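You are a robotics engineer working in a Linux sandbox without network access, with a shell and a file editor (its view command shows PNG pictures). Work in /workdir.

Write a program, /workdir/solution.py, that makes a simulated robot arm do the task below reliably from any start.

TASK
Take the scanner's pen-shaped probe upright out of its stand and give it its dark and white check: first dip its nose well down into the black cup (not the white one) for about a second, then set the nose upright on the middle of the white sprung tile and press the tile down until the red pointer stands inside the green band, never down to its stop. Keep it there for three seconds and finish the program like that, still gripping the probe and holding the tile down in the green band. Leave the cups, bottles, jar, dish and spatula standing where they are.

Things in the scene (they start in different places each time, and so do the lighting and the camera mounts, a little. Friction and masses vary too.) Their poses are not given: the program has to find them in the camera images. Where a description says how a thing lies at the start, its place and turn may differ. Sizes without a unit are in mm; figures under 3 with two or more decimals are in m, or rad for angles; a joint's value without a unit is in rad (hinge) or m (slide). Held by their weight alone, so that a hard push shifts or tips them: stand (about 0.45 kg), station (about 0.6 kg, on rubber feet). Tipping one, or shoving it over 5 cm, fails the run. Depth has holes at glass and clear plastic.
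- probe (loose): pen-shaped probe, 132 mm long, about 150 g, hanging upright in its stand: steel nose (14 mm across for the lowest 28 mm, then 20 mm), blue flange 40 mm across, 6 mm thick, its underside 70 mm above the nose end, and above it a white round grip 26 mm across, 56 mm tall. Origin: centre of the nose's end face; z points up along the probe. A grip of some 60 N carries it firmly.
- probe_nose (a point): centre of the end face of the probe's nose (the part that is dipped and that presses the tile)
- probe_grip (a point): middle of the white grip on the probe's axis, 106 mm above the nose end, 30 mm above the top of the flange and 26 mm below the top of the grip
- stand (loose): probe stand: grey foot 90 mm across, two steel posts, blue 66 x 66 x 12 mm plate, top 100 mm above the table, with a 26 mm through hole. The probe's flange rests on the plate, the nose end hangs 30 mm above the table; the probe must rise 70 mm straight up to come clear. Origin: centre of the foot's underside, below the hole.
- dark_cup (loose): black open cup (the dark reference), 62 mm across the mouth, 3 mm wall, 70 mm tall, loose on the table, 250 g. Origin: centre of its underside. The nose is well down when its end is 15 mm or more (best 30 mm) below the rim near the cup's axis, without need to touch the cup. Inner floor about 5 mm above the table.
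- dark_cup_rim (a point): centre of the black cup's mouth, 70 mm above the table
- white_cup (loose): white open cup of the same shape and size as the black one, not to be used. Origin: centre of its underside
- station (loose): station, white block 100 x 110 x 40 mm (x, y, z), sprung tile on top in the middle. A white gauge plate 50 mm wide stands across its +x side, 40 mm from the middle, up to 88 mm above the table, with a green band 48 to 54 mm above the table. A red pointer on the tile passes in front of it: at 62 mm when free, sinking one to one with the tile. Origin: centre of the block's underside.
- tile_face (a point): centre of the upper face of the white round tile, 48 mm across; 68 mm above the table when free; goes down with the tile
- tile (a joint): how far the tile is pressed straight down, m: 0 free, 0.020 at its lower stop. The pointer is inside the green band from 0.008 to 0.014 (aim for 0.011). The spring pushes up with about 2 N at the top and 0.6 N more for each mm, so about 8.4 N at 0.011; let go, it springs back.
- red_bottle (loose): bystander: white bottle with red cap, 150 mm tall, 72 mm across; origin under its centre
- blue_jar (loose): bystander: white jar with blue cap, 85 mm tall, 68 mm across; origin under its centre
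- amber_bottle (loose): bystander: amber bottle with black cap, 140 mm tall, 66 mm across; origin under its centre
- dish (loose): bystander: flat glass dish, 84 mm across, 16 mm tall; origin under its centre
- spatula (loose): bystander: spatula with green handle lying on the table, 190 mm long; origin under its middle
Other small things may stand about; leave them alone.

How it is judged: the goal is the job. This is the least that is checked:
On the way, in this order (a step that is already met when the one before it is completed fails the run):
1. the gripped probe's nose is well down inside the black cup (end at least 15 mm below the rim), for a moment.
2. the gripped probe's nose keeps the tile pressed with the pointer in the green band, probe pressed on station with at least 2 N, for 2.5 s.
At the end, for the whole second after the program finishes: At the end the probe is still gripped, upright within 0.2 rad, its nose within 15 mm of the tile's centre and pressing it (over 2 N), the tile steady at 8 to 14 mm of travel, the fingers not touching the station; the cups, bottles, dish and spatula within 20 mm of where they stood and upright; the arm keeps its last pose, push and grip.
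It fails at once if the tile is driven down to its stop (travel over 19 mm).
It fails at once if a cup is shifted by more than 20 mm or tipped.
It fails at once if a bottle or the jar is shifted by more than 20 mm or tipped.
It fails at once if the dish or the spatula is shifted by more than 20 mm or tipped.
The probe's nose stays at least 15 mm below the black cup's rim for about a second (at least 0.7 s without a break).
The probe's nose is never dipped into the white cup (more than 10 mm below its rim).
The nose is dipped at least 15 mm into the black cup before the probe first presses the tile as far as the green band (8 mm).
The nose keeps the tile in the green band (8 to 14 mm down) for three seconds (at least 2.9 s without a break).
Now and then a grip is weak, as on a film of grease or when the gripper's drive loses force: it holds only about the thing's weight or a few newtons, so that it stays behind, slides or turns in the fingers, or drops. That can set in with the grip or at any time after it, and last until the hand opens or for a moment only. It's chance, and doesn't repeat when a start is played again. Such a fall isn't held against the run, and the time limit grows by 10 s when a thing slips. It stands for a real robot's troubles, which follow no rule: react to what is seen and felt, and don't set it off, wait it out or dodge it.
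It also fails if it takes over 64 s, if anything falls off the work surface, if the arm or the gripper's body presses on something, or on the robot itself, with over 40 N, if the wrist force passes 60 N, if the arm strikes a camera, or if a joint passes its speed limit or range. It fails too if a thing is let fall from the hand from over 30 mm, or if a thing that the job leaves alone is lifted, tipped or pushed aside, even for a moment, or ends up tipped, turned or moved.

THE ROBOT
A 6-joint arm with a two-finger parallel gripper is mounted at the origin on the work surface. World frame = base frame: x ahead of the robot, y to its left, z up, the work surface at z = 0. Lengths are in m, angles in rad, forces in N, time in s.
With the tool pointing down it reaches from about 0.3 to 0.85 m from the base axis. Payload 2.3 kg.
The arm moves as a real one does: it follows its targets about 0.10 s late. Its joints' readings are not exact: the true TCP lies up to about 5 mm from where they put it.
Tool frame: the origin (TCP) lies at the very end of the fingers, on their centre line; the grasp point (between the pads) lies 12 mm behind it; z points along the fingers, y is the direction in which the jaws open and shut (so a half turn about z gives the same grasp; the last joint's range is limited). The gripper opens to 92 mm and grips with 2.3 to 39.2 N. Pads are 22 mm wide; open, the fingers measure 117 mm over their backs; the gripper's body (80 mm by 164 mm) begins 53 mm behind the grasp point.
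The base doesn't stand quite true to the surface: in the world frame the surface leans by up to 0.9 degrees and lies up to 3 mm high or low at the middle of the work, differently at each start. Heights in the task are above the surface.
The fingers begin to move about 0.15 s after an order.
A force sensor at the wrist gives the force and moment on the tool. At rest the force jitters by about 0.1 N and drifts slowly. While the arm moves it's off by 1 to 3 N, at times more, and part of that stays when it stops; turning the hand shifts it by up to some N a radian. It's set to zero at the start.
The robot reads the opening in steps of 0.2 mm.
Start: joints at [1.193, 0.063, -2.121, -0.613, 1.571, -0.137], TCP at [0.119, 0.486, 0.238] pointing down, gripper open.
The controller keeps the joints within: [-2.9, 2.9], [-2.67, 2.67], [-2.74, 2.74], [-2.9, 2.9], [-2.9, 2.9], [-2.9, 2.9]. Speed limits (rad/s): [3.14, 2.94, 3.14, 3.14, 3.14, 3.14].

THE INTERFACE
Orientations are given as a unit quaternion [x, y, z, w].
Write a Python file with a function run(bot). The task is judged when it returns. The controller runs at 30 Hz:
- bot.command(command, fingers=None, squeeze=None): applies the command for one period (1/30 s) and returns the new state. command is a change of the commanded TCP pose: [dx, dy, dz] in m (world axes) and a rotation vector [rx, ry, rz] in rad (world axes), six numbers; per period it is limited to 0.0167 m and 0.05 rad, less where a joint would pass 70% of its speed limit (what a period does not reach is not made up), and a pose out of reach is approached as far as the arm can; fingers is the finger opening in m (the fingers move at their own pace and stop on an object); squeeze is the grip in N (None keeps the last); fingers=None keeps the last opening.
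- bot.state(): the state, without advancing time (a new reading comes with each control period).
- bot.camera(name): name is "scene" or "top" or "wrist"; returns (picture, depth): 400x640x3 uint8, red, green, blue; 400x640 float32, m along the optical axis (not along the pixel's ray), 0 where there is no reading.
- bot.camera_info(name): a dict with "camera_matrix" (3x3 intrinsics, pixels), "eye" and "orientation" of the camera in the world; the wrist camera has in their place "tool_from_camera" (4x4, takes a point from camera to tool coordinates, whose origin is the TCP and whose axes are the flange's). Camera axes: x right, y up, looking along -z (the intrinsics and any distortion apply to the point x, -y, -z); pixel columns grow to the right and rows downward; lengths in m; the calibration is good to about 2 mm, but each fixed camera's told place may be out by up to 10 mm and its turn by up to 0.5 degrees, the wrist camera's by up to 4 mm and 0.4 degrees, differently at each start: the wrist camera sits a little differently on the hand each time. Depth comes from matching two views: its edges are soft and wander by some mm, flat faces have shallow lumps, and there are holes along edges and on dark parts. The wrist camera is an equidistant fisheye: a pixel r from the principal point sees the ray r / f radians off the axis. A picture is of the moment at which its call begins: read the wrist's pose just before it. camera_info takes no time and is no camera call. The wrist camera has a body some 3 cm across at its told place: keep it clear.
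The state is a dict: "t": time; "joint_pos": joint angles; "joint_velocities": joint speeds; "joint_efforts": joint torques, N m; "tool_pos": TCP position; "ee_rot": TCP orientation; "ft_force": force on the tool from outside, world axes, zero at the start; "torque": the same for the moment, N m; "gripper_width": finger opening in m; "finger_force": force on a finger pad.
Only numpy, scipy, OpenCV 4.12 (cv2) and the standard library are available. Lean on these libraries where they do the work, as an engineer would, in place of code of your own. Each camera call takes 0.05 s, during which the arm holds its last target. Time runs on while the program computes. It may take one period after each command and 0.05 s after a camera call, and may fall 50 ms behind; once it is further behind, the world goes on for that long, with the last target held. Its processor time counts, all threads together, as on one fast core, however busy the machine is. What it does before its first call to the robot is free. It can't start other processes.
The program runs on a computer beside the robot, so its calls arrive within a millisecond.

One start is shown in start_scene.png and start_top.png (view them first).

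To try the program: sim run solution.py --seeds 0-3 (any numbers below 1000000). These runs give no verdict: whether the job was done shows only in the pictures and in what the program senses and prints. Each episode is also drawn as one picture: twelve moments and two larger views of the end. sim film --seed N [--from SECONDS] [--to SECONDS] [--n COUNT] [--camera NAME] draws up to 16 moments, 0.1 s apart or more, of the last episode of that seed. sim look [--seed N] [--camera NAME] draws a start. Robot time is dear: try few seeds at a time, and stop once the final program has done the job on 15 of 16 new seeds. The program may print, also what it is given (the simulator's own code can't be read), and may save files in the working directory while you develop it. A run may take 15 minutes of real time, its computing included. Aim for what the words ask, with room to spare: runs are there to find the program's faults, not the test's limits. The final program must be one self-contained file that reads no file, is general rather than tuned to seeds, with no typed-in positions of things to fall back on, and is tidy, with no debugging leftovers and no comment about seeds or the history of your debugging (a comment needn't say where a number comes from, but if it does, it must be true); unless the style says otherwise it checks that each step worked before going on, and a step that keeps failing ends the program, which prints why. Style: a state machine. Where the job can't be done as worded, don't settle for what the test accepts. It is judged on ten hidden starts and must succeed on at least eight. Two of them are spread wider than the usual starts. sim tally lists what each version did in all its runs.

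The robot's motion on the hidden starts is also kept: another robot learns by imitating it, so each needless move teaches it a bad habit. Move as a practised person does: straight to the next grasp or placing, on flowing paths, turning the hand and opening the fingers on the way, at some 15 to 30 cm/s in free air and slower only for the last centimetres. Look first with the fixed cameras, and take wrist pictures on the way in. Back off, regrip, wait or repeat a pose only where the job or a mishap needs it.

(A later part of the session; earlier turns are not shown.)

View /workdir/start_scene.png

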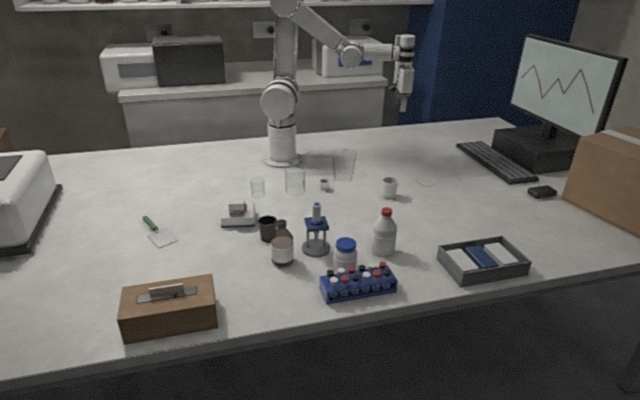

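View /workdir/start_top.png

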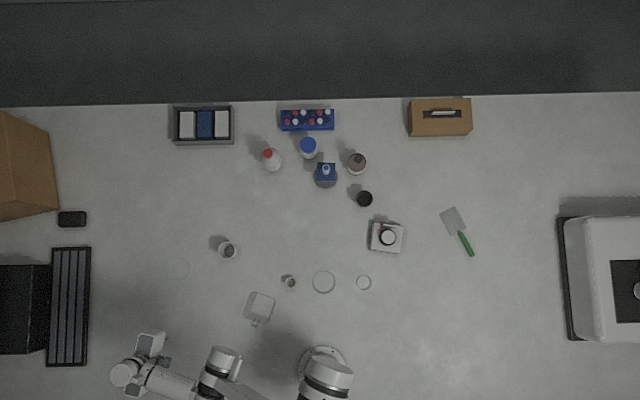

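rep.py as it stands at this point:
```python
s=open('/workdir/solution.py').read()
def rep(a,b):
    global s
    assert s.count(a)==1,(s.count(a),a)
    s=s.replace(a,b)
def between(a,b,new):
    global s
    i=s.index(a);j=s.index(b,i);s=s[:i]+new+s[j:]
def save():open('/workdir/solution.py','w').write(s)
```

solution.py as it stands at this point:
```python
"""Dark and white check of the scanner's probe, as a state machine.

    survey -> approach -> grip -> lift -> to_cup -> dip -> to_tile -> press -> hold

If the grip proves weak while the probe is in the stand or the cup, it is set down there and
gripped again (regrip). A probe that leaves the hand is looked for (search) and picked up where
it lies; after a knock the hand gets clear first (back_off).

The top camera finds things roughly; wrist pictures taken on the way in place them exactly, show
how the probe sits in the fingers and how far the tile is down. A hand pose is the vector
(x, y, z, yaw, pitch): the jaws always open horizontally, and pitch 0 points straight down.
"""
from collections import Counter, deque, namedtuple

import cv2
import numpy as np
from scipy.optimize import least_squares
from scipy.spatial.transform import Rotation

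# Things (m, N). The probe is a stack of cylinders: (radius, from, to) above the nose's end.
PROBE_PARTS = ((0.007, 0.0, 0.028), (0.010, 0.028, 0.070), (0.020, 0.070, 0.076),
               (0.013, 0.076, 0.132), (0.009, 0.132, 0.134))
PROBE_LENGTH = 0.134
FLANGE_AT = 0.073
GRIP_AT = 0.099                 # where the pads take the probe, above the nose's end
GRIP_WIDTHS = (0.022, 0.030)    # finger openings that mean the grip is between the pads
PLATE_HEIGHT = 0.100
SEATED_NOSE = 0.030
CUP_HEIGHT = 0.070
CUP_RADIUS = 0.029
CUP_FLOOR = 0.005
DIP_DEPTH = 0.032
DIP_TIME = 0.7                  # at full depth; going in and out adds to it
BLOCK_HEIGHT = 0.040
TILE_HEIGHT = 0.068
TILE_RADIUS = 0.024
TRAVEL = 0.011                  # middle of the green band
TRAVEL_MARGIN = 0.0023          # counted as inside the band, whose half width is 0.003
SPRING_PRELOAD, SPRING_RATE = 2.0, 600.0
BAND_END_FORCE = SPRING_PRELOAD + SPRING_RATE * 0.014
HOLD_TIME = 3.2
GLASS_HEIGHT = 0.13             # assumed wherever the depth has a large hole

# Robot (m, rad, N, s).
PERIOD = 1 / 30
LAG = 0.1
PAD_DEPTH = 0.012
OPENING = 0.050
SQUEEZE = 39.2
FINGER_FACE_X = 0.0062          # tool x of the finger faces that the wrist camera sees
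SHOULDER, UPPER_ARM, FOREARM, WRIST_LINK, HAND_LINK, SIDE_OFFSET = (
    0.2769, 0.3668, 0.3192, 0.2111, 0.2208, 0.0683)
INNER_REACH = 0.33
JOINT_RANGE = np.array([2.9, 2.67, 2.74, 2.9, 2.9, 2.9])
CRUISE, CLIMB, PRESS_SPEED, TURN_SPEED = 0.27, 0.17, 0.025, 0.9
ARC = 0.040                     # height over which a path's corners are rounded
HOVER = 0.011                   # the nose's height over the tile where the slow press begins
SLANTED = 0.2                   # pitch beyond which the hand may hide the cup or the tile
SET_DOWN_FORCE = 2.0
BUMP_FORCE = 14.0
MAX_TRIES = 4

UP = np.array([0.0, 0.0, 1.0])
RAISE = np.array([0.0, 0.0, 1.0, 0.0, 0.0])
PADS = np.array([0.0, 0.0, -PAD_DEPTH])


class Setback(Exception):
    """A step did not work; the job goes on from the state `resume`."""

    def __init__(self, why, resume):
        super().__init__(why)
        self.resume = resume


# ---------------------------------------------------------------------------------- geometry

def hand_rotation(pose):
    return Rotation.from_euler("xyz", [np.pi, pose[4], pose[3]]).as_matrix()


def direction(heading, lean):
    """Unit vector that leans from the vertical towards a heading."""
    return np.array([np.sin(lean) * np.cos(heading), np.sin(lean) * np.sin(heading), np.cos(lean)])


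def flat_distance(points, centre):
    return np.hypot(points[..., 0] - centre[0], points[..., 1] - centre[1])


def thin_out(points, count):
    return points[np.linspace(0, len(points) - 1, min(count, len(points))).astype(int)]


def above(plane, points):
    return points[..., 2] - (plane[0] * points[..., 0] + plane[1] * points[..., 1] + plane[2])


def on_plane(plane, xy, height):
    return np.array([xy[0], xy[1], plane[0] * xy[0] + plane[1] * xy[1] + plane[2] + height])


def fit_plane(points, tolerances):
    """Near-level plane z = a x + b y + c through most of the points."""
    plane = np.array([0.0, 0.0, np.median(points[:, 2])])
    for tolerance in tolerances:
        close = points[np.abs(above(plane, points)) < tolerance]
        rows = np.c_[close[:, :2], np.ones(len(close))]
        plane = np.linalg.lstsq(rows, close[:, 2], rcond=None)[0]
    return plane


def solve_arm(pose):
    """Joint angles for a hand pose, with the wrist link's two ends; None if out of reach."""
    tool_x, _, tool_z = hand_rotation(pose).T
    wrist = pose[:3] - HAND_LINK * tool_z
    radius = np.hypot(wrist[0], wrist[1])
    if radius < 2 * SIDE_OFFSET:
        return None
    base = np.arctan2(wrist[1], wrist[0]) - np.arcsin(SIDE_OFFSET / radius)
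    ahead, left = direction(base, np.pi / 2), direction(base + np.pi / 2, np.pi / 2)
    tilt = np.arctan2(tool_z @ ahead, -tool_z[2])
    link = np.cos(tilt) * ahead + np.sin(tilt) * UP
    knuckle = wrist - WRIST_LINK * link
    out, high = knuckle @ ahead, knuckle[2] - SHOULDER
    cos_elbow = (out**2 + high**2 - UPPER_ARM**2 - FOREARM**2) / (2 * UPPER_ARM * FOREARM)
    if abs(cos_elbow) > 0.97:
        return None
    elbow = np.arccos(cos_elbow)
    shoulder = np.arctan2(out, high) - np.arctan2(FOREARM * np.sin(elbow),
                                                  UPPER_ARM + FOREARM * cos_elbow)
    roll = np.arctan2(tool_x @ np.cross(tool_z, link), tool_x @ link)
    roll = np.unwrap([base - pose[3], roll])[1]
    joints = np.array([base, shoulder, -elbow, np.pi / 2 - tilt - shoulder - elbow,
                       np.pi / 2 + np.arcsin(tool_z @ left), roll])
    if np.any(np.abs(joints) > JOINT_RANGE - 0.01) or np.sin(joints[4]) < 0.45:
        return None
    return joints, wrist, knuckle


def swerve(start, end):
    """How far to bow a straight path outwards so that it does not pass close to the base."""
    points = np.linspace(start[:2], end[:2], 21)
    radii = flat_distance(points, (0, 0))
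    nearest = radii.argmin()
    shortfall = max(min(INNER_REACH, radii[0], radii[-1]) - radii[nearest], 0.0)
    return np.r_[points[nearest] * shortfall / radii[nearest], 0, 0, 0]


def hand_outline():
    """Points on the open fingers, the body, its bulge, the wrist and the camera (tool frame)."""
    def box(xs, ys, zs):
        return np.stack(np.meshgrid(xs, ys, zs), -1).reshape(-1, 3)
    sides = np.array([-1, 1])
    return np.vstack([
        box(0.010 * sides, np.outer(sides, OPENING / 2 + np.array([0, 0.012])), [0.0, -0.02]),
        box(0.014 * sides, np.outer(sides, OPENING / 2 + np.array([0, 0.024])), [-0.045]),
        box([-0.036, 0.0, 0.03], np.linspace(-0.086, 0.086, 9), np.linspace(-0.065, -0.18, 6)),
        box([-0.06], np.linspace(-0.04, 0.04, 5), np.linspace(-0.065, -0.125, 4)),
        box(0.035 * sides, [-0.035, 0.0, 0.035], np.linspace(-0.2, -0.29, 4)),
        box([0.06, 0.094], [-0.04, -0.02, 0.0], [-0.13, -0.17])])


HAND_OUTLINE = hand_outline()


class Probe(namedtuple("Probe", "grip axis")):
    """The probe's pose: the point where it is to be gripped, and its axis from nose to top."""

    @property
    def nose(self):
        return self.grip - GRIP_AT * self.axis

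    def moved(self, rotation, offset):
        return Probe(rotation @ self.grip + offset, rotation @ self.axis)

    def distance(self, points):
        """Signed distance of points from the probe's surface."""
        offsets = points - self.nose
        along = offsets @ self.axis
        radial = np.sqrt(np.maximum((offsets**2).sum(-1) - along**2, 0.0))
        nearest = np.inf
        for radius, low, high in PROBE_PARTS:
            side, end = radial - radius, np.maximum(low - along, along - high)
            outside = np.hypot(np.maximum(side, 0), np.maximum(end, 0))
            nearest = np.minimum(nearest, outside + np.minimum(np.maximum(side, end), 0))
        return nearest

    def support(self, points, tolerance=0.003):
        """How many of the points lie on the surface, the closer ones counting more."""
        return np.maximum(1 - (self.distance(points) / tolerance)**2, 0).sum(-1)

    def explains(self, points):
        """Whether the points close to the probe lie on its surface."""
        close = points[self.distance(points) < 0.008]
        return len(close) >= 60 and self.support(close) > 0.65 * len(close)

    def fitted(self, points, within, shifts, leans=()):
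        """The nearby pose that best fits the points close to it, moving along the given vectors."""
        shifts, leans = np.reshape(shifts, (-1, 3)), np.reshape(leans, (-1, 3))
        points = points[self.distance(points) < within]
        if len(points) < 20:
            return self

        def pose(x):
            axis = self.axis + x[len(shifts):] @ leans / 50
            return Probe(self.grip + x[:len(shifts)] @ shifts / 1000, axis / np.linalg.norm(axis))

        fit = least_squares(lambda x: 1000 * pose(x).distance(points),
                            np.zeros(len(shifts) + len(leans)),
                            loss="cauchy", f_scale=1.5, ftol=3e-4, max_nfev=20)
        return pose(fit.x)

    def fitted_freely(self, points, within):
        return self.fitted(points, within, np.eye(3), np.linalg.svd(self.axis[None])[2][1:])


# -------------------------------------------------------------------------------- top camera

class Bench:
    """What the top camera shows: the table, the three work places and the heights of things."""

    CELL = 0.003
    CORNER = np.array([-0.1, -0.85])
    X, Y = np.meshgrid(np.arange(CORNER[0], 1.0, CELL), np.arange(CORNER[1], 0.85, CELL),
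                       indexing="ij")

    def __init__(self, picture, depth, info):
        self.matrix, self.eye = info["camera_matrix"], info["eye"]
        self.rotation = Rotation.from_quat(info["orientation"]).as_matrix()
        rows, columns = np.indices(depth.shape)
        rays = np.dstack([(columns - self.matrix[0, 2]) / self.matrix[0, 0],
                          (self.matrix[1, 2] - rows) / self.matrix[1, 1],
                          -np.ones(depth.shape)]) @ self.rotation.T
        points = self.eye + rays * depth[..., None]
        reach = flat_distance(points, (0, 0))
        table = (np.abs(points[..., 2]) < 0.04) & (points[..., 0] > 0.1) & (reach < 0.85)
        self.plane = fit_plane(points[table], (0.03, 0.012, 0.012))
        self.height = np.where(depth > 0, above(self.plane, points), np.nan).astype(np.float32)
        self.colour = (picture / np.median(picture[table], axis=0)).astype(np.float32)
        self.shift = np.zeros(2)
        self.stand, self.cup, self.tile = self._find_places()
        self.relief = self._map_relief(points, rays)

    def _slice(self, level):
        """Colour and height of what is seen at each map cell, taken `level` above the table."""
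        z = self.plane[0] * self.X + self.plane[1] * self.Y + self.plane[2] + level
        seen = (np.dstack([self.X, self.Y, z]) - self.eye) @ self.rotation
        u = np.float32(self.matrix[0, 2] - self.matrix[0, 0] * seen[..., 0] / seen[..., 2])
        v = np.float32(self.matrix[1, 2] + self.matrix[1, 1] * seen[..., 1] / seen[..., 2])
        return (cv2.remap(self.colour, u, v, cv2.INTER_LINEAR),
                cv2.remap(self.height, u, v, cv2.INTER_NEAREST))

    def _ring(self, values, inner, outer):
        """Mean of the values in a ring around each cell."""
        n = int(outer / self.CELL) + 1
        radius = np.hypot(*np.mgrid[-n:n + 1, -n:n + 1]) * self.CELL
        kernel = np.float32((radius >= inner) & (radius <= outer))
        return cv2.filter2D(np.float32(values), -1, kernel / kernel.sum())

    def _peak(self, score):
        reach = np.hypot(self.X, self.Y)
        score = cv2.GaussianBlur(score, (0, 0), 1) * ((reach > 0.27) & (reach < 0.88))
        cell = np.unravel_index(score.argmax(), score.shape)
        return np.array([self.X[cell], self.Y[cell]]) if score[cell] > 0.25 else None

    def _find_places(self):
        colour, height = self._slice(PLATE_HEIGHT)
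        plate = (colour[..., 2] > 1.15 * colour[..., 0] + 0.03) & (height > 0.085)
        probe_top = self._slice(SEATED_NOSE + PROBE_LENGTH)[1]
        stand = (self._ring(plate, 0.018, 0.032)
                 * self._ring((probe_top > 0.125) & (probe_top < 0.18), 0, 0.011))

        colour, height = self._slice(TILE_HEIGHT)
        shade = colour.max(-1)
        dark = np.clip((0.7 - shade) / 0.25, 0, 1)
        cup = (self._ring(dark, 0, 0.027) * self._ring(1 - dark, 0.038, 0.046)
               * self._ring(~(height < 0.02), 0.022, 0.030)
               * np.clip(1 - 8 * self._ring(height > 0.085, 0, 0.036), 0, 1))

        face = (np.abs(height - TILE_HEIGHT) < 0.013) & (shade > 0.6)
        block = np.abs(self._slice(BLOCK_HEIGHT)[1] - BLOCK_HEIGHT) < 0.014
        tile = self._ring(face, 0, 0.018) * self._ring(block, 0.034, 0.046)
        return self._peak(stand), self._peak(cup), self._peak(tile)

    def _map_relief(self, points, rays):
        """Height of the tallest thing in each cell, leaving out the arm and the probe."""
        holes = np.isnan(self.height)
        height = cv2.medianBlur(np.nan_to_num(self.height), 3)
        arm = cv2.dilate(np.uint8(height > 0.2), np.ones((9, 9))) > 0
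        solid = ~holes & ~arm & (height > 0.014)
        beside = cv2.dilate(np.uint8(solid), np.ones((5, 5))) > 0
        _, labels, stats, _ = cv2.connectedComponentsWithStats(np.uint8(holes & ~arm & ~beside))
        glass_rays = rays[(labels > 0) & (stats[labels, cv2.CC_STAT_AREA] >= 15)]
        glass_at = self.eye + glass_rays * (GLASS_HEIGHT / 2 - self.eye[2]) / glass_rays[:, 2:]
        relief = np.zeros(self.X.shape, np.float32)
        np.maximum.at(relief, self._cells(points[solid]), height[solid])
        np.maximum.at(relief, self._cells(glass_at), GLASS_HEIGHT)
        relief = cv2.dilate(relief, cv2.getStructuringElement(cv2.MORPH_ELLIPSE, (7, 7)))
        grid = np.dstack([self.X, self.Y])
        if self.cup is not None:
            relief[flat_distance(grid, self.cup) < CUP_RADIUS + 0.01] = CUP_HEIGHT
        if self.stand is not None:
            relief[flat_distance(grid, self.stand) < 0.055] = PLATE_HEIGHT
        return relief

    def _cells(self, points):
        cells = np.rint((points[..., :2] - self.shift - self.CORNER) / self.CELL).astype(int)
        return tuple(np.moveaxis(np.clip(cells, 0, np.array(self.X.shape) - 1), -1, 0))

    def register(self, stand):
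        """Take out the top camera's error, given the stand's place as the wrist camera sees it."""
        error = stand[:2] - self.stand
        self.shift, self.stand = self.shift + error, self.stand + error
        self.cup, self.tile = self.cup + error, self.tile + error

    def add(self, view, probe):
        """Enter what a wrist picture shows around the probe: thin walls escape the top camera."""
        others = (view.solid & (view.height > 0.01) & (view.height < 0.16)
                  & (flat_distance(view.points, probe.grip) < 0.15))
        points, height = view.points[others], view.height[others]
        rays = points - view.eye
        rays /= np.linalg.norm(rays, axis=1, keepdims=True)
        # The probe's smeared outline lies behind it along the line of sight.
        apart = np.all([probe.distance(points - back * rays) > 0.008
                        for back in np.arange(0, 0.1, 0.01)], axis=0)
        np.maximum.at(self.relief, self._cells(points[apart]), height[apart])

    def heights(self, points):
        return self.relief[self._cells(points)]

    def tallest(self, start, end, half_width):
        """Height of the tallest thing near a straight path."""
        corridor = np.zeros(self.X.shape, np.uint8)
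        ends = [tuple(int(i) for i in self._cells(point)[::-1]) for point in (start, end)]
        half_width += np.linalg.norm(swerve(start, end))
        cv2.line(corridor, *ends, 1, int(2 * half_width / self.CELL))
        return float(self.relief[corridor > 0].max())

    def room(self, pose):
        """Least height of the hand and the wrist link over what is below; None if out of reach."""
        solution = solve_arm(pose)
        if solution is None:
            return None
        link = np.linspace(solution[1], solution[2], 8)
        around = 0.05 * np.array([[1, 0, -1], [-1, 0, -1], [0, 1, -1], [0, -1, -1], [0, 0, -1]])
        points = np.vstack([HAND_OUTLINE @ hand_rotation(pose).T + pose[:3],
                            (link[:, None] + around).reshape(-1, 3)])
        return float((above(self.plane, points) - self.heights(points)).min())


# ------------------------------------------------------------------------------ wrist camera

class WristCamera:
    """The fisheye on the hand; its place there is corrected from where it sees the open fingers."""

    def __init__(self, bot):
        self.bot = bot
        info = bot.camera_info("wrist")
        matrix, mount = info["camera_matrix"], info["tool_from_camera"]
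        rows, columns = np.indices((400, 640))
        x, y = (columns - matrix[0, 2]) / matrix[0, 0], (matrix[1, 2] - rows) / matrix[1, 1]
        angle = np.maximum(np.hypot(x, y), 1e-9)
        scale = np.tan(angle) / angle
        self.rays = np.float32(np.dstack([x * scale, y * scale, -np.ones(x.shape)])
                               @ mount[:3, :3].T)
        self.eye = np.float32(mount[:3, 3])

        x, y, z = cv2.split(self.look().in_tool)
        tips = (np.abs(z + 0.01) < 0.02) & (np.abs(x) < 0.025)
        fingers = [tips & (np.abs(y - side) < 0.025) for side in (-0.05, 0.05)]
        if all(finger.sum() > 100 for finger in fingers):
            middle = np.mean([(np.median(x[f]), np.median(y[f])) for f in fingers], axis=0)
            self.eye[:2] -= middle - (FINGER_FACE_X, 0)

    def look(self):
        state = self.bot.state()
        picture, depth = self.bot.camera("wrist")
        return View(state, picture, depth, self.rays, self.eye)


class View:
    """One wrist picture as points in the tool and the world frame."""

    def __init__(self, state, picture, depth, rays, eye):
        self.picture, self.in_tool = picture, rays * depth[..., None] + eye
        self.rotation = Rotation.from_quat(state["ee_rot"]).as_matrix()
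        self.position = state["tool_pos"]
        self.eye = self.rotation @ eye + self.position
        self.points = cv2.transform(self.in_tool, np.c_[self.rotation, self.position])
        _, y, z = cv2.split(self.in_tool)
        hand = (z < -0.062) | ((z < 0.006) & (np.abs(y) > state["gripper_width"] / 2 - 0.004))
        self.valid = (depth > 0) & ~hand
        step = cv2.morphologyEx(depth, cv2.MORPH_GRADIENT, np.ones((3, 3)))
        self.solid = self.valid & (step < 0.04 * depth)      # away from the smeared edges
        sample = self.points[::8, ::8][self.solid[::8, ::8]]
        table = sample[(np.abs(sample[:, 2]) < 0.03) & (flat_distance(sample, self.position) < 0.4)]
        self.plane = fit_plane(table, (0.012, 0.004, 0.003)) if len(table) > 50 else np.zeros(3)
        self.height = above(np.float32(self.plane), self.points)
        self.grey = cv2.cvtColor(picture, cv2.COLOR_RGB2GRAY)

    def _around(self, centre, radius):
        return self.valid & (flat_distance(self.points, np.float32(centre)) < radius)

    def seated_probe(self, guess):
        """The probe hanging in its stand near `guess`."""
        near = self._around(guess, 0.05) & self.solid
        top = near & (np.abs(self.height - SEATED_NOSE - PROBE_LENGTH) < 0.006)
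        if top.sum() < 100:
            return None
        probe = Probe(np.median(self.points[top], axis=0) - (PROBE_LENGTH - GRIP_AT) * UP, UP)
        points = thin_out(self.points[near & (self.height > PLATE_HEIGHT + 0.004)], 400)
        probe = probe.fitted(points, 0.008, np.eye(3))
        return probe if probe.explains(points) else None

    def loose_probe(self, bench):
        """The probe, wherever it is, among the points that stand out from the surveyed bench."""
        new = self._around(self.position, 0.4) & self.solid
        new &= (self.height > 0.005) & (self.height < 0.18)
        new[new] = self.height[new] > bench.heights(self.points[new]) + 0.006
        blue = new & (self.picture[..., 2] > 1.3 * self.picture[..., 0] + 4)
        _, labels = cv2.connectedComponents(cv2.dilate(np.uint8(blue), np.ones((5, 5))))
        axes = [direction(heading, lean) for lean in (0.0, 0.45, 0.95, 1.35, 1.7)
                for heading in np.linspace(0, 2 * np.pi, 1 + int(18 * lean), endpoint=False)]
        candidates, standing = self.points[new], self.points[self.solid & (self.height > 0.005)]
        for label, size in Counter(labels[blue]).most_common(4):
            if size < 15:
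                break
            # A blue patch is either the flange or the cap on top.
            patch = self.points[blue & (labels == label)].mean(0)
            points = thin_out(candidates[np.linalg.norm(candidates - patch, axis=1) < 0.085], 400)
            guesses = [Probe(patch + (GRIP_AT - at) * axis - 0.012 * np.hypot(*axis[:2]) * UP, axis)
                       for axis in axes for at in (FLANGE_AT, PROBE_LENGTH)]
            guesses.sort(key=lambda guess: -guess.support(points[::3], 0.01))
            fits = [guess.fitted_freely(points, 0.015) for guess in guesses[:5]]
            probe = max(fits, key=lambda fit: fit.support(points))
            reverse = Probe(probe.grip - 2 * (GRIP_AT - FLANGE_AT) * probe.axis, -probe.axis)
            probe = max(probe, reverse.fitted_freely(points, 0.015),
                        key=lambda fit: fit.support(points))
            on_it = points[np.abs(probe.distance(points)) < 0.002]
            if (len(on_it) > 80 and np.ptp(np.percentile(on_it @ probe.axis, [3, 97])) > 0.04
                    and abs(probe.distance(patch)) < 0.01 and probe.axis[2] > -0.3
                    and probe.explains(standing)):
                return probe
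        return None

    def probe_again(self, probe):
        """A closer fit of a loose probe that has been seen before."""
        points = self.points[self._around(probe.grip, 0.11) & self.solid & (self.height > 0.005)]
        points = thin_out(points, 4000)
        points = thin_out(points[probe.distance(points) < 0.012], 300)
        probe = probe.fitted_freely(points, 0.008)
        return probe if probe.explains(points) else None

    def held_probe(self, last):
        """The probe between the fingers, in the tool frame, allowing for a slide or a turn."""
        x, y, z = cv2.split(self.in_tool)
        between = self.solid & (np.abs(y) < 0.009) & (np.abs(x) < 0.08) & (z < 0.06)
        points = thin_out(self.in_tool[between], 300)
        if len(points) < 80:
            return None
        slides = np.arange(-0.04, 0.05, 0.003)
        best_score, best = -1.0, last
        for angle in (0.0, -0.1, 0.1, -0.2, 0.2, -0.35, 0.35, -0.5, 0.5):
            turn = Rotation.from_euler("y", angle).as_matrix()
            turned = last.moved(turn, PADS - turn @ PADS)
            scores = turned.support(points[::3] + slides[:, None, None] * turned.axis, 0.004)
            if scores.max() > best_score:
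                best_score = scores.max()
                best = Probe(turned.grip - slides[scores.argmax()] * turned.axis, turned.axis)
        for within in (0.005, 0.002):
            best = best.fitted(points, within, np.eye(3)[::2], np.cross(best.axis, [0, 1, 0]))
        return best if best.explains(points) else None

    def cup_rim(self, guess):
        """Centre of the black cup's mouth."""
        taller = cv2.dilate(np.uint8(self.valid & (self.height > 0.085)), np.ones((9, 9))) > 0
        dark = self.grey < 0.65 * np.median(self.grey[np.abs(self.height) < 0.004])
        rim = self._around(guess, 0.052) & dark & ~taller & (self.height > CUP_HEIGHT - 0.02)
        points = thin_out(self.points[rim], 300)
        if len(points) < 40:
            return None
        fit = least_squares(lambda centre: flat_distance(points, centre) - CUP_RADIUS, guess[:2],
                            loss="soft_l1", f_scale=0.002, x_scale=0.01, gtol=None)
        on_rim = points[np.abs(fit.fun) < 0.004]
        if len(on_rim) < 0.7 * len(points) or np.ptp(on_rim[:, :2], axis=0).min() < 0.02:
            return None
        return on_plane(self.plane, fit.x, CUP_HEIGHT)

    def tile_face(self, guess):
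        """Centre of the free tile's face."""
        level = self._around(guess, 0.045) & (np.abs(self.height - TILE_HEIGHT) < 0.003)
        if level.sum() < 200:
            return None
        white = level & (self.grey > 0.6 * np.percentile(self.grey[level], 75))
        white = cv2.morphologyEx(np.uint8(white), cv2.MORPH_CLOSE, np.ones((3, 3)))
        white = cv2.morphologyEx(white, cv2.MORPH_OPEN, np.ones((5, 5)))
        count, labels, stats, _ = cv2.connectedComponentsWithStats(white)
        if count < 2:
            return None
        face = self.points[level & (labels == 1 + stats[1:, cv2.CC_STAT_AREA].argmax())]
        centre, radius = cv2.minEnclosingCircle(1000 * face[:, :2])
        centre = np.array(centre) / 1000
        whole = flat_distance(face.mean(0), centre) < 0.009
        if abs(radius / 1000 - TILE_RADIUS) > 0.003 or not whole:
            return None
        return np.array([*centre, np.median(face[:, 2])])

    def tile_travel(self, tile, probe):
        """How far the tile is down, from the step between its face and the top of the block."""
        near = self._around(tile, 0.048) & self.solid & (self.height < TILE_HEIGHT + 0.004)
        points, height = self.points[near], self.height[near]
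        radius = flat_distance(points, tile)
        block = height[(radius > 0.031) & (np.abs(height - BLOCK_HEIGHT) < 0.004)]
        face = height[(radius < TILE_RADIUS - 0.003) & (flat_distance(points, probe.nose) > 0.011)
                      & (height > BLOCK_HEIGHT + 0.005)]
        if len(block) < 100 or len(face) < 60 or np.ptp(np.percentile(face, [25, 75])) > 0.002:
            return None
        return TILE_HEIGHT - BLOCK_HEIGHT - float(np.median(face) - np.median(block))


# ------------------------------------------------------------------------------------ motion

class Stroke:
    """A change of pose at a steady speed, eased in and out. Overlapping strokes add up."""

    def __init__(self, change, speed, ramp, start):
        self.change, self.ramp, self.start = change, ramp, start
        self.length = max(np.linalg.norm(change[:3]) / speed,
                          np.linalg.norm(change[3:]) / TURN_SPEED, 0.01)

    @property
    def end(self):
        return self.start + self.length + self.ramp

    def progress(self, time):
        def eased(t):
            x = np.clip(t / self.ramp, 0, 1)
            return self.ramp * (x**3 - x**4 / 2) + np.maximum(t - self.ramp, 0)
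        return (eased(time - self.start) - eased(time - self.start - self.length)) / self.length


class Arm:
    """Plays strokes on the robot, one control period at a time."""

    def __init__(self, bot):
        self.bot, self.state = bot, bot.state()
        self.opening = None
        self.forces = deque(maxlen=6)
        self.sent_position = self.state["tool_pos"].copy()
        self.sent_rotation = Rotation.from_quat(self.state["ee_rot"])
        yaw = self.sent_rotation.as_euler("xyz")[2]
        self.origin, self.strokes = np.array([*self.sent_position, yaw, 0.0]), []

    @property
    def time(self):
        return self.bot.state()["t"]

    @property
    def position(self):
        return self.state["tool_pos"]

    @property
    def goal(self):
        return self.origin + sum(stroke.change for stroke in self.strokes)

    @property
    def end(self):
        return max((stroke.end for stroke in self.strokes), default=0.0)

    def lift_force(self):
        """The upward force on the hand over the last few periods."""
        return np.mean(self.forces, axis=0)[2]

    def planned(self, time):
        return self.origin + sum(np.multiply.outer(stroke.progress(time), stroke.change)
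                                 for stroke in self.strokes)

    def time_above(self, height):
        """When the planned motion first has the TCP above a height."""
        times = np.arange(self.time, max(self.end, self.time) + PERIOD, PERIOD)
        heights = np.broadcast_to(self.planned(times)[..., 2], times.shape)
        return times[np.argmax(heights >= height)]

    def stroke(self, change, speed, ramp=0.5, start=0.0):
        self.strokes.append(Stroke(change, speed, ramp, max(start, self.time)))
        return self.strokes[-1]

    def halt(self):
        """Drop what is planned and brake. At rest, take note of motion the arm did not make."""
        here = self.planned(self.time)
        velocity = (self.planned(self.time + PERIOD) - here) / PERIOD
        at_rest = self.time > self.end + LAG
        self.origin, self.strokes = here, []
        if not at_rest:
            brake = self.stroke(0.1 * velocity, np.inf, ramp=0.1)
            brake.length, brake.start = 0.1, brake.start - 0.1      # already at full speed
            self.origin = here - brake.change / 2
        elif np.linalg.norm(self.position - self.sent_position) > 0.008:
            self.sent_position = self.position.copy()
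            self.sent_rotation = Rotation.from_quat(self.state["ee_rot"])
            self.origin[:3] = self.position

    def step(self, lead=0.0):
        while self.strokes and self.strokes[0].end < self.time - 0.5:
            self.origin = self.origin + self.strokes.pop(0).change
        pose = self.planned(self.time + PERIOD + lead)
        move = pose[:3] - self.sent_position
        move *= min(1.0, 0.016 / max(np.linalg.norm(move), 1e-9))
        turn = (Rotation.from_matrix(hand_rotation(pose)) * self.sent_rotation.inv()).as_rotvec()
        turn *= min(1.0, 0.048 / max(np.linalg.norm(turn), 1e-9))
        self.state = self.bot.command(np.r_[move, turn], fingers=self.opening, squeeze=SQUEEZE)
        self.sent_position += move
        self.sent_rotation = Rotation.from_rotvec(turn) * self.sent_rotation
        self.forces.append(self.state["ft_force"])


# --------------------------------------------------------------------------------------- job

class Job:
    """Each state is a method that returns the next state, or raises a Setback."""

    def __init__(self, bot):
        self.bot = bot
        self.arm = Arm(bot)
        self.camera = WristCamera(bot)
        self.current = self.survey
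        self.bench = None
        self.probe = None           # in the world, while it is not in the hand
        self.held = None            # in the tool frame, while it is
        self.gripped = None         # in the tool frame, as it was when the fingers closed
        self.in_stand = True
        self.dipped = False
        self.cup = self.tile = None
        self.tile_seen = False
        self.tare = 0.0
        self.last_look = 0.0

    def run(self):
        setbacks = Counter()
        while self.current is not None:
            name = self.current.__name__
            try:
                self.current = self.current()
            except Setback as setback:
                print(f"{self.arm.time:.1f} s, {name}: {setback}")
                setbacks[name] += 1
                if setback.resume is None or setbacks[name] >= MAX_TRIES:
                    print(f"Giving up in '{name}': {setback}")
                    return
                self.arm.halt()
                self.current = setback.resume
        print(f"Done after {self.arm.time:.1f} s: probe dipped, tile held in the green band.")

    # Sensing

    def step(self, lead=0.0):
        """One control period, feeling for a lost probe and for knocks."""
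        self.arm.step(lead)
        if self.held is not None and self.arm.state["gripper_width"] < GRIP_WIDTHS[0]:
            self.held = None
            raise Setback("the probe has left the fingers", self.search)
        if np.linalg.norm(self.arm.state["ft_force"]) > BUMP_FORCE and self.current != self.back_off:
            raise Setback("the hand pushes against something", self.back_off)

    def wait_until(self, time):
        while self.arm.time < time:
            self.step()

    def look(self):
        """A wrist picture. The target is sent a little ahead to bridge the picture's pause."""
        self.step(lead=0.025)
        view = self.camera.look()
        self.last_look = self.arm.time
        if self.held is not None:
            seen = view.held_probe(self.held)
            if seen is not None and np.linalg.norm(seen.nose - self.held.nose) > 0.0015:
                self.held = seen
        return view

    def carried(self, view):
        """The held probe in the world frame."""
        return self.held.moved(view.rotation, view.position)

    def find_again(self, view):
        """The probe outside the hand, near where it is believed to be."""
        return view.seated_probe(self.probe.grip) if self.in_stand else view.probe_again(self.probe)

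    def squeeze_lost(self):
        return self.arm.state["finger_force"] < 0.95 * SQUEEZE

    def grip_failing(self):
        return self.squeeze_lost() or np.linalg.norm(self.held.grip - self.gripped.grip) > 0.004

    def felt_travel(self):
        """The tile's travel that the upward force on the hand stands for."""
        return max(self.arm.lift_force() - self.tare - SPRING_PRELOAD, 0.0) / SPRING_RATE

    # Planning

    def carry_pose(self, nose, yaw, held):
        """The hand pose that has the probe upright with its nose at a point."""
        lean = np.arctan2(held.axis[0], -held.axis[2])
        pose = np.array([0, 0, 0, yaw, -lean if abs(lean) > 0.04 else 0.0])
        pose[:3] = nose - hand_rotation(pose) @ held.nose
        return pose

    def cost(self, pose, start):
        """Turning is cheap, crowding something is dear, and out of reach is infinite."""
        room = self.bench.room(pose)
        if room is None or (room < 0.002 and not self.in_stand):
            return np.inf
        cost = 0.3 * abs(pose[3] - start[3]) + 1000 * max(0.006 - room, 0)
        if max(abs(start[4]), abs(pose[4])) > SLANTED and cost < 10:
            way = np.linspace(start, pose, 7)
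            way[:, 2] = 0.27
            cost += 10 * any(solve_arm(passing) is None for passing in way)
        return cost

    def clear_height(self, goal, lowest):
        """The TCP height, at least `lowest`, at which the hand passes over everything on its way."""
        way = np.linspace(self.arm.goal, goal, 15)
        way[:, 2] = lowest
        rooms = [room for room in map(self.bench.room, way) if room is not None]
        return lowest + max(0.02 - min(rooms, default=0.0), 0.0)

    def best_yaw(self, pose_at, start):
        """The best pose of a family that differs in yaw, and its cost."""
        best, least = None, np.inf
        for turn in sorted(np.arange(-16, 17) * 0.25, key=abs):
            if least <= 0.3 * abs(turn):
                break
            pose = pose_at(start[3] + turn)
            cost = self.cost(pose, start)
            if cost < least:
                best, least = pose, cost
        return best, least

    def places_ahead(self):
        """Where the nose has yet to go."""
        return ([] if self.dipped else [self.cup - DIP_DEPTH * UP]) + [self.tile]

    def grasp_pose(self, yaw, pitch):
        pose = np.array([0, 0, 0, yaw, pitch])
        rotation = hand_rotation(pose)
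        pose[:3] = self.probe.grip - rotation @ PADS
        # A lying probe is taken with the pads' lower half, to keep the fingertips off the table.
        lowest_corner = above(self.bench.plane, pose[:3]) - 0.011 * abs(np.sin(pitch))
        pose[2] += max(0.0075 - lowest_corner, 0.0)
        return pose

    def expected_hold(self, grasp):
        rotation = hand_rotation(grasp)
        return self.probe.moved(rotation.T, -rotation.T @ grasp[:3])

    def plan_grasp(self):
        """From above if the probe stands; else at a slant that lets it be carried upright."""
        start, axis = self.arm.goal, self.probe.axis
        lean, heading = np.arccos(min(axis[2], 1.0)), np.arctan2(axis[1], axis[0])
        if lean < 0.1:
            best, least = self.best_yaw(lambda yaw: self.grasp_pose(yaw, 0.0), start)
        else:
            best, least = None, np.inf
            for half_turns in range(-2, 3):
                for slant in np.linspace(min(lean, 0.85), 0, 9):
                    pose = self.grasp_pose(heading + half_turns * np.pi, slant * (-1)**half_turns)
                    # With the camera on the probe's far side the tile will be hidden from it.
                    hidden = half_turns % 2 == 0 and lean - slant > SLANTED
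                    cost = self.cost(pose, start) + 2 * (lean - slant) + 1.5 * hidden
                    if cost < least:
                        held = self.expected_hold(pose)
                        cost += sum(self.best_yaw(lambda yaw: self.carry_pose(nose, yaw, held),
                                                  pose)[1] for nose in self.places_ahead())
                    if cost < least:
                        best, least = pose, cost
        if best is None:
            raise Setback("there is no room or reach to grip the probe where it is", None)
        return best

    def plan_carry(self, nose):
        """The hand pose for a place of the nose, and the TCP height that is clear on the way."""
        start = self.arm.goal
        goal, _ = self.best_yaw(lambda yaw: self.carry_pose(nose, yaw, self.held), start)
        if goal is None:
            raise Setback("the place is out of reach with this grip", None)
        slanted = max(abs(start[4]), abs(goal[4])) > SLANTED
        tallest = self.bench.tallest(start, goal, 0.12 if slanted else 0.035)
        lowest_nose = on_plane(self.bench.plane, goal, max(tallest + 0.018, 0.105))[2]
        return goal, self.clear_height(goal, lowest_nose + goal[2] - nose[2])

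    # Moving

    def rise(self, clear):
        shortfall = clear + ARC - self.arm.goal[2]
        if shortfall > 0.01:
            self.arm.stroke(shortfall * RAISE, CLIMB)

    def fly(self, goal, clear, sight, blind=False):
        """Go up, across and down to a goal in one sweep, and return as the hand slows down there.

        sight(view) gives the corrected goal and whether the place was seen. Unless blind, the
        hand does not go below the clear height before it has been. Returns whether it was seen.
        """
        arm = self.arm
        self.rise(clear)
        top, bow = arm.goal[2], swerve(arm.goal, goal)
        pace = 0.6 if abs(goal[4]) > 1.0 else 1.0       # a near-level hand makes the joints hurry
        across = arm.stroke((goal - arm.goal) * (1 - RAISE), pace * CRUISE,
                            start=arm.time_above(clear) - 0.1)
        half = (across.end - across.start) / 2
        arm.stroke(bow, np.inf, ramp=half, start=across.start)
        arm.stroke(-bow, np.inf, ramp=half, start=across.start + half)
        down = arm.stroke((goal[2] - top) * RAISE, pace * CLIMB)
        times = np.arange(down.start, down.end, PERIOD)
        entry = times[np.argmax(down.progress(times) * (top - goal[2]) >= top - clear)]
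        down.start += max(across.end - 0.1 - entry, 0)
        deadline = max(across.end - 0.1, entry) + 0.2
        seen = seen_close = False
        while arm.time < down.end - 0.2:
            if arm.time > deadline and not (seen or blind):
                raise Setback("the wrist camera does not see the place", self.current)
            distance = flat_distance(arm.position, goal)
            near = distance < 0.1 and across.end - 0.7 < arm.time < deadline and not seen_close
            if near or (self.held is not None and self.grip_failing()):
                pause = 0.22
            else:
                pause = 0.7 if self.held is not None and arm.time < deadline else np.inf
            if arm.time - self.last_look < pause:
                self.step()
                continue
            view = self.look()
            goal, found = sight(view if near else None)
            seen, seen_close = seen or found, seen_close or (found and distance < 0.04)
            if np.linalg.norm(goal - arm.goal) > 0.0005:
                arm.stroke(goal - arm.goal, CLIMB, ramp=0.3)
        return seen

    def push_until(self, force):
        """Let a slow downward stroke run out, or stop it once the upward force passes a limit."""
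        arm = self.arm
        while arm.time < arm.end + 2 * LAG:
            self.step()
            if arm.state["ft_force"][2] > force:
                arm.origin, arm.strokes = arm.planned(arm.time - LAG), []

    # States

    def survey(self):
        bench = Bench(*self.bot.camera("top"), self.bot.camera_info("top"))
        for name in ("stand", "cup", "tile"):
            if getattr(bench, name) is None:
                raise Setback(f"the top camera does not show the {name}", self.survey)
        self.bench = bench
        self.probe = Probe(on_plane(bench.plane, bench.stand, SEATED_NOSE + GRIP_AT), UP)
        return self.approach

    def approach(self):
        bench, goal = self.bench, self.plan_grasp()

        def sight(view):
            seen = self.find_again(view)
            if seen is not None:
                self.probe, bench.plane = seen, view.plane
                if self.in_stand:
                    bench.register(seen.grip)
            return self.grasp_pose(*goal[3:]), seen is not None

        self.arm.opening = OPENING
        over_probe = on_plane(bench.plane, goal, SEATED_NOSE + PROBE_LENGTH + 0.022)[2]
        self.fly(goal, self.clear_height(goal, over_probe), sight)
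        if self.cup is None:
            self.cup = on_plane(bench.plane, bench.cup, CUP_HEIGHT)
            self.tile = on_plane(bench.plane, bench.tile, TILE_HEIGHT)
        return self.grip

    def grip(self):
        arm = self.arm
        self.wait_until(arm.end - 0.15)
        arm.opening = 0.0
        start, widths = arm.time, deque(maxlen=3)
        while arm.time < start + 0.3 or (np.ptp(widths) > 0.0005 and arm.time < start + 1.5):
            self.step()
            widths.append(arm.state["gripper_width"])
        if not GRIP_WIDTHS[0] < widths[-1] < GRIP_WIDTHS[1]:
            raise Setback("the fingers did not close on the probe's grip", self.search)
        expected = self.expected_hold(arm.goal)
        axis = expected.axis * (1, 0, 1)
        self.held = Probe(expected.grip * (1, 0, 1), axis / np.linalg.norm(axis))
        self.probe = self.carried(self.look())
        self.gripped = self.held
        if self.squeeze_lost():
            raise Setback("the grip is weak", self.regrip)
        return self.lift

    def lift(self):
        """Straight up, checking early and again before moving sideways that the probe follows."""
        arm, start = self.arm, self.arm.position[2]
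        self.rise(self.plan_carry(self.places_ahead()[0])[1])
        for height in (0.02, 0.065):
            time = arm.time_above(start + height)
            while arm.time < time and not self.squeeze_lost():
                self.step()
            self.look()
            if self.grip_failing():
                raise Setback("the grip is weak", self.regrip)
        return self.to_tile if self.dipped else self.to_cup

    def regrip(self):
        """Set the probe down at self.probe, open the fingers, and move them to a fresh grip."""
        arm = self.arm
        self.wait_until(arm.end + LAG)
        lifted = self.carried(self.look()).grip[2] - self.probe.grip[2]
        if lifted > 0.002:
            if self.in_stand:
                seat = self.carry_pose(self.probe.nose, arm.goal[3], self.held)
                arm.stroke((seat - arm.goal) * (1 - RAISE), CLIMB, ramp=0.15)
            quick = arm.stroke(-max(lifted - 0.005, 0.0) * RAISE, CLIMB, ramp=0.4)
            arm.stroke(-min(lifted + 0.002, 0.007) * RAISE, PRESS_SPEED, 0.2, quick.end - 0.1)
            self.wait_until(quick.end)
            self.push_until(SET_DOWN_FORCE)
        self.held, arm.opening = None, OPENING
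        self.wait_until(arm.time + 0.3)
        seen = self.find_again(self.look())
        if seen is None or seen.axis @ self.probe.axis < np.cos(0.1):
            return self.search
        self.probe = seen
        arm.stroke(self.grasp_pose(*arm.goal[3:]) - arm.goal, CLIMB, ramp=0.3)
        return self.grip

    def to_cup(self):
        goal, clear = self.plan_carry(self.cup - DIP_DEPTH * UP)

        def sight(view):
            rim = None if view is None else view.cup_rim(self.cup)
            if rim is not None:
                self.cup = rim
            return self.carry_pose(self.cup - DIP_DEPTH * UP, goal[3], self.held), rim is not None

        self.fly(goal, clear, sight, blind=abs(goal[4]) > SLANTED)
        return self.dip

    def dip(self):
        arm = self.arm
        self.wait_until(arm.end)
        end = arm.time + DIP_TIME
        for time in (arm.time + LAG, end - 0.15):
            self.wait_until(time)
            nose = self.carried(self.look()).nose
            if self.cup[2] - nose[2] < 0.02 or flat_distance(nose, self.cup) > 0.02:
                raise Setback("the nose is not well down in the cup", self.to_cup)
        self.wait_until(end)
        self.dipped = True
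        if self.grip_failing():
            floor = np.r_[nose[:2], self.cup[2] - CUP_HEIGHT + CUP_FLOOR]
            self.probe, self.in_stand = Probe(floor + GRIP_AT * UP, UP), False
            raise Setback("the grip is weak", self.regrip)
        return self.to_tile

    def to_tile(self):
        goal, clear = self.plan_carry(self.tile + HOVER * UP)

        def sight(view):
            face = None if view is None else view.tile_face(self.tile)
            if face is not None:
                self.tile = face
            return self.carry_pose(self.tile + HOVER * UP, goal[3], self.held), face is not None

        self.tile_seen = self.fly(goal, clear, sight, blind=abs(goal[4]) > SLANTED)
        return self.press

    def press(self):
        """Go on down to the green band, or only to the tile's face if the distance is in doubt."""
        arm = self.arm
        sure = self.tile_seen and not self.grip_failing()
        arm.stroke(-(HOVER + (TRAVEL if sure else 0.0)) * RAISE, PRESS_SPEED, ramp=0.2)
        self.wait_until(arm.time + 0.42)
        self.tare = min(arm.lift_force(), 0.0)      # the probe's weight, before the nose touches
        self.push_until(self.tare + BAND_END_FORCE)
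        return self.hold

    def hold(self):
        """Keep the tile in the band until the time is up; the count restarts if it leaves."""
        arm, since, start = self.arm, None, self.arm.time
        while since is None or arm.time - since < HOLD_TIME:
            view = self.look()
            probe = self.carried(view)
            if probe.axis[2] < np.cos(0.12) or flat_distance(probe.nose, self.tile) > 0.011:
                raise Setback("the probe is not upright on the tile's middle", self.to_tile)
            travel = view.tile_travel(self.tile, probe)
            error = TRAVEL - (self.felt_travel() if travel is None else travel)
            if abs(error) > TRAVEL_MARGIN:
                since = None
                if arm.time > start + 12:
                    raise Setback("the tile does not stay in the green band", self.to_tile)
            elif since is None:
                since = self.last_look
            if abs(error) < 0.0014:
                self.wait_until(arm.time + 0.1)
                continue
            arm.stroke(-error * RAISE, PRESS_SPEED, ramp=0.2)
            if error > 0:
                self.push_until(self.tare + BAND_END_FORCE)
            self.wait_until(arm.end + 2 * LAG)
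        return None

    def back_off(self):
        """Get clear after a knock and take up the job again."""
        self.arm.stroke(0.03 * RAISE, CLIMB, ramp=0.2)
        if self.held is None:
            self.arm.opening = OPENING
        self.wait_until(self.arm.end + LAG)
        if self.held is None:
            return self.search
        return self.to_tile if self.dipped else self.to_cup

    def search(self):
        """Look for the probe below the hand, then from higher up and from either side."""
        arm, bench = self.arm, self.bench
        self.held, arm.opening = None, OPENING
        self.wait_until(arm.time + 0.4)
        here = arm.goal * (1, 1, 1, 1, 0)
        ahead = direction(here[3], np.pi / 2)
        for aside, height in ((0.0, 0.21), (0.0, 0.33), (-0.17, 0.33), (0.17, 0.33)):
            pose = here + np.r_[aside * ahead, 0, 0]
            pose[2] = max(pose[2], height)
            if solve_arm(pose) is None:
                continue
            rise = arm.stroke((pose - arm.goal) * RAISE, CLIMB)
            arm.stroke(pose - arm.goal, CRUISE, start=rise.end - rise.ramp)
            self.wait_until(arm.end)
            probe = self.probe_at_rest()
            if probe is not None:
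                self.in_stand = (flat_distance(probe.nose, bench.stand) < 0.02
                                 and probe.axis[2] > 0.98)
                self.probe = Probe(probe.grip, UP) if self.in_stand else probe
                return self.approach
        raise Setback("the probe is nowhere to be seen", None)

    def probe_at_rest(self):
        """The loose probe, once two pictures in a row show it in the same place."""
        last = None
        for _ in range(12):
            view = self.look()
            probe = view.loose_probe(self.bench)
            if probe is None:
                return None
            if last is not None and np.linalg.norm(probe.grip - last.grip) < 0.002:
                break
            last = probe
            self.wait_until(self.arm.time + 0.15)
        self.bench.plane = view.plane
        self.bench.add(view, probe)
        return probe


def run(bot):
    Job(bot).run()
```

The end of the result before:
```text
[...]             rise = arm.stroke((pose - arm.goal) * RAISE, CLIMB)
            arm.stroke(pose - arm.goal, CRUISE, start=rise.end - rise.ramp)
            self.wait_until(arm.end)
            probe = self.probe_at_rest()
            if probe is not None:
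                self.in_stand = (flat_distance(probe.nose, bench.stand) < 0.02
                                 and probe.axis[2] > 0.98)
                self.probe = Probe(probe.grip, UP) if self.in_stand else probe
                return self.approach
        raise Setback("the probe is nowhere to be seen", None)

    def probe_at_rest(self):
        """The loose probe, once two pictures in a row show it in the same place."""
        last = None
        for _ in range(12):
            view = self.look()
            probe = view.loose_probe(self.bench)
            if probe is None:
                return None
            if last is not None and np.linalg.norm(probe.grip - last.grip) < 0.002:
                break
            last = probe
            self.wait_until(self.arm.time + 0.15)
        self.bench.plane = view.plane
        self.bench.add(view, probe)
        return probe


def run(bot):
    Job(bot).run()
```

```bash
cd /workdir; python - <<'E'
from rep import *
rep("DIP_TIME = 0.7 ","DIP_TIME = 0.55")
rep('''        setbacks = Counter()
        while''','''        while''')
rep("                setbacks[name] += 1\n","                self.setbacks[name] += 1\n")
rep("or setbacks[name] >= MAX_TRIES","or self.setbacks[name] >= MAX_TRIES")
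rep("        self.bench = None\n","        self.setbacks = Counter()\n        self.bench = None\n")
rep("def fly(self, goal, clear, sight, blind=False):","def fly(self, goal, clear, sight):")
between("        sight(view) gives the corrected goal","        self.rise(clear)\n        top",'''        sight(view) gives the corrected goal and whether the place was seen. The hand goes all
        the way down only to a place it has seen, except with the probe in hand when the view is
        hindered: then the top camera's place has to do. Returns whether the place was seen.
        """
        arm = self.arm
        hindered = abs(goal[4]) > SLANTED or self.setbacks[self.current.__name__] >= 2
        blind = hindered and self.held is not None
''')
rep("self.fly(goal, clear, sight, blind=abs(goal[4]) > SLANTED)\n        return self.dip","self.fly(goal, clear, sight)\n        return self.dip")
rep("self.fly(goal, clear, sight, blind=abs(goal[4]) > SLANTED)","self.fly(goal, clear, sight)")
rep('''                if self.in_stand:
                    bench.register(seen.grip)
''','''                if self.in_stand and self.gripped is None:
                    bench.register(seen.grip)
                    self.cup, self.tile = bench.work_places()
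''')
rep('''        if self.cup is None:
            self.cup = on_plane(bench.plane, bench.cup, CUP_HEIGHT)
            self.tile = on_plane(bench.plane, bench.tile, TILE_HEIGHT)
''','')
rep('''        self.bench = bench
''','''        self.bench = bench
        self.cup, self.tile = bench.work_places()
''')
rep('''    def add(self, view, probe):''','''    def work_places(self):
        """The centres of the cup's mouth and of the tile's face."""
        return (on_plane(self.plane, self.cup, CUP_HEIGHT),
                on_plane(self.plane, self.tile, TILE_HEIGHT))

    def add(self, view, probe):''')
rep('''        return self._peak(stand), self._peak(cup), self._peak(tile)
''','''
        # The stand's foot and the tile's collar are dark too.
        stand, tile = self._peak(stand), self._peak(tile)
        for place in (stand, tile):
            if place is not None:
                cup[np.hypot(self.X - place[0], self.Y - place[1]) < 0.06] = 0
        return stand, self._peak(cup), tile
''')
rep('''        print(f"Done after {self.arm.time:.1f} s: probe dipped, tile held in the green band.")''',
'''        print(f"Done after {self.arm.time:.1f} s: probe dipped, tile held "
              f"{1000 * self.travel:.1f} mm down with {self.arm.lift_force() - self.tare:.1f} N.")''')
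rep('''            error = TRAVEL - (self.felt_travel() if travel is None else travel)
''','''            self.travel = self.felt_travel() if travel is None else travel
            error = TRAVEL - self.travel
''')
rep("        self.tare = 0.0\n","        self.tare = 0.0\n        self.travel = 0.0\n")
rep('''        if np.linalg.norm(self.arm.state["ft_force"]) > BUMP_FORCE and self.current != self.back_off:
''','''        knocked = np.linalg.norm(self.arm.state["ft_force"]) > BUMP_FORCE
        if knocked and self.current != self.back_off:
''')
rep('"""The TCP height, at least `lowest`, at which the hand passes over everything on its way."""','"""The TCP height, at least `lowest`, at which the hand passes over all on its way."""')
rep("SHOULDER, UPPER_ARM,","# The shoulder's height, the links from there to the TCP, and the hand's offset to the left.\nSHOULDER, UPPER_ARM,")
rep("INNER_REACH = 0.33\n","INNER_REACH = 0.33              # paths keep this far from the base axis\n")
rep("        relief = np.zeros(self.X.shape, np.float32)\n","\n        relief = np.zeros(self.X.shape, np.float32)\n")
save()
E
awk 'length>100{print FILENAME":"FNR}' solution.py; wc -l solution.py
python - <<'E'
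import pickle,glob,numpy as np,cv2,solution as S
op=S.Bench._peak
def pk(self,score):
    xy=op(self,score);r=np.hypot(self.X,self.Y);s=cv2.GaussianBlur(score,(0,0),1)*((r>.27)&(r<.88));m=s.max();s[np.hypot(self.X-xy[0],self.Y-xy[1])<.06]=0;i=np.unravel_index(s.argmax(),s.shape)
    print('  %.2f/%.2f (%.2f,%.2f)'%(m,s.max(),self.X[i],self.Y[i]),end='');return xy
S.Bench._peak=pk
for f in sorted(glob.glob('d/cap*')+glob.glob('d/r_*')):
    o=pickle.load(open(f,'rb'));a=(*o['top'][0],o['top'][1]) if 'top' in o else (*o['pics'][1][3:],o['tinf'])
    S.Bench(*a);print()
for g in(.5,1.6):
    S.Bench(np.uint8(np.clip(a[0]*g,0,255)),*a[1:]);print(' gain',g)
E
```

```text
1076 solution.py
  0.85/0.00 (0.68,0.28)  0.87/0.14 (0.88,0.01)  0.77/0.40 (0.20,-0.85)
  0.83/0.00 (0.71,0.22)  0.89/0.11 (0.88,-0.03)  0.78/0.35 (0.88,-0.05)
  0.56/0.00 (0.72,0.26)  0.89/0.08 (0.76,0.00)  0.77/0.42 (0.46,-0.25)
  0.81/0.00 (0.79,0.21)  0.92/0.04 (0.81,0.08)  0.78/0.24 (0.49,-0.32)
  0.75/0.00 (0.76,0.17)  0.81/0.08 (0.74,0.07)  0.68/0.40 (0.54,0.33)
  0.79/0.00 (0.69,0.21)  0.92/0.06 (0.78,0.04)  0.87/0.20 (0.07,0.83)
  0.77/0.00 (0.71,0.20)  0.84/0.14 (0.88,-0.01)  0.78/0.28 (0.88,0.03)
  0.78/0.00 (0.77,0.21)  0.87/0.13 (0.74,0.06)  0.73/0.33 (0.82,0.32)
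  0.58/0.00 (0.67,0.21)  0.90/0.09 (0.88,0.02)  0.67/0.43 (0.49,0.26)
  0.83/0.00 (0.23,-0.85)  0.85/0.08 (0.88,-0.02)  0.68/0.27 (0.09,0.83)
  0.64/0.00 (0.73,-0.14)  0.89/0.11 (0.88,0.01)  0.76/0.32 (0.59,-0.14)
  0.66/0.00 (0.73,-0.17)  0.84/0.04 (0.79,-0.01)  0.71/0.35 (0.56,0.24)
  0.82/0.00 (0.07,0.48)  0.86/0.12 (0.77,0.05)  0.76/0.24 (0.82,0.32)
  0.73/0.00 (0.72,-0.23)  0.85/0.14 (0.88,-0.02)  0.81/0.34 (0.88,0.03)
  0.70/0.00 (0.10,0.51)  0.83/0.05 (0.74,-0.04)  0.76/0.31 (0.45,-0.32)
  0.76/0.00 (0.67,0.17)  0.85/0.11 (0.88,-0.00)  0.73/0.45 (0.12,-0.85)
  0.76/0.00 (0.67,0.17)  0.85/0.11 (0.88,-0.00)  0.73/0.46 (0.12,-0.85) gain 0.5
  0.76/0.00 (0.67,0.17)  0.85/0.11 (0.88,-0.00)  0.73/0.45 (0.12,-0.85) gain 1.6
```

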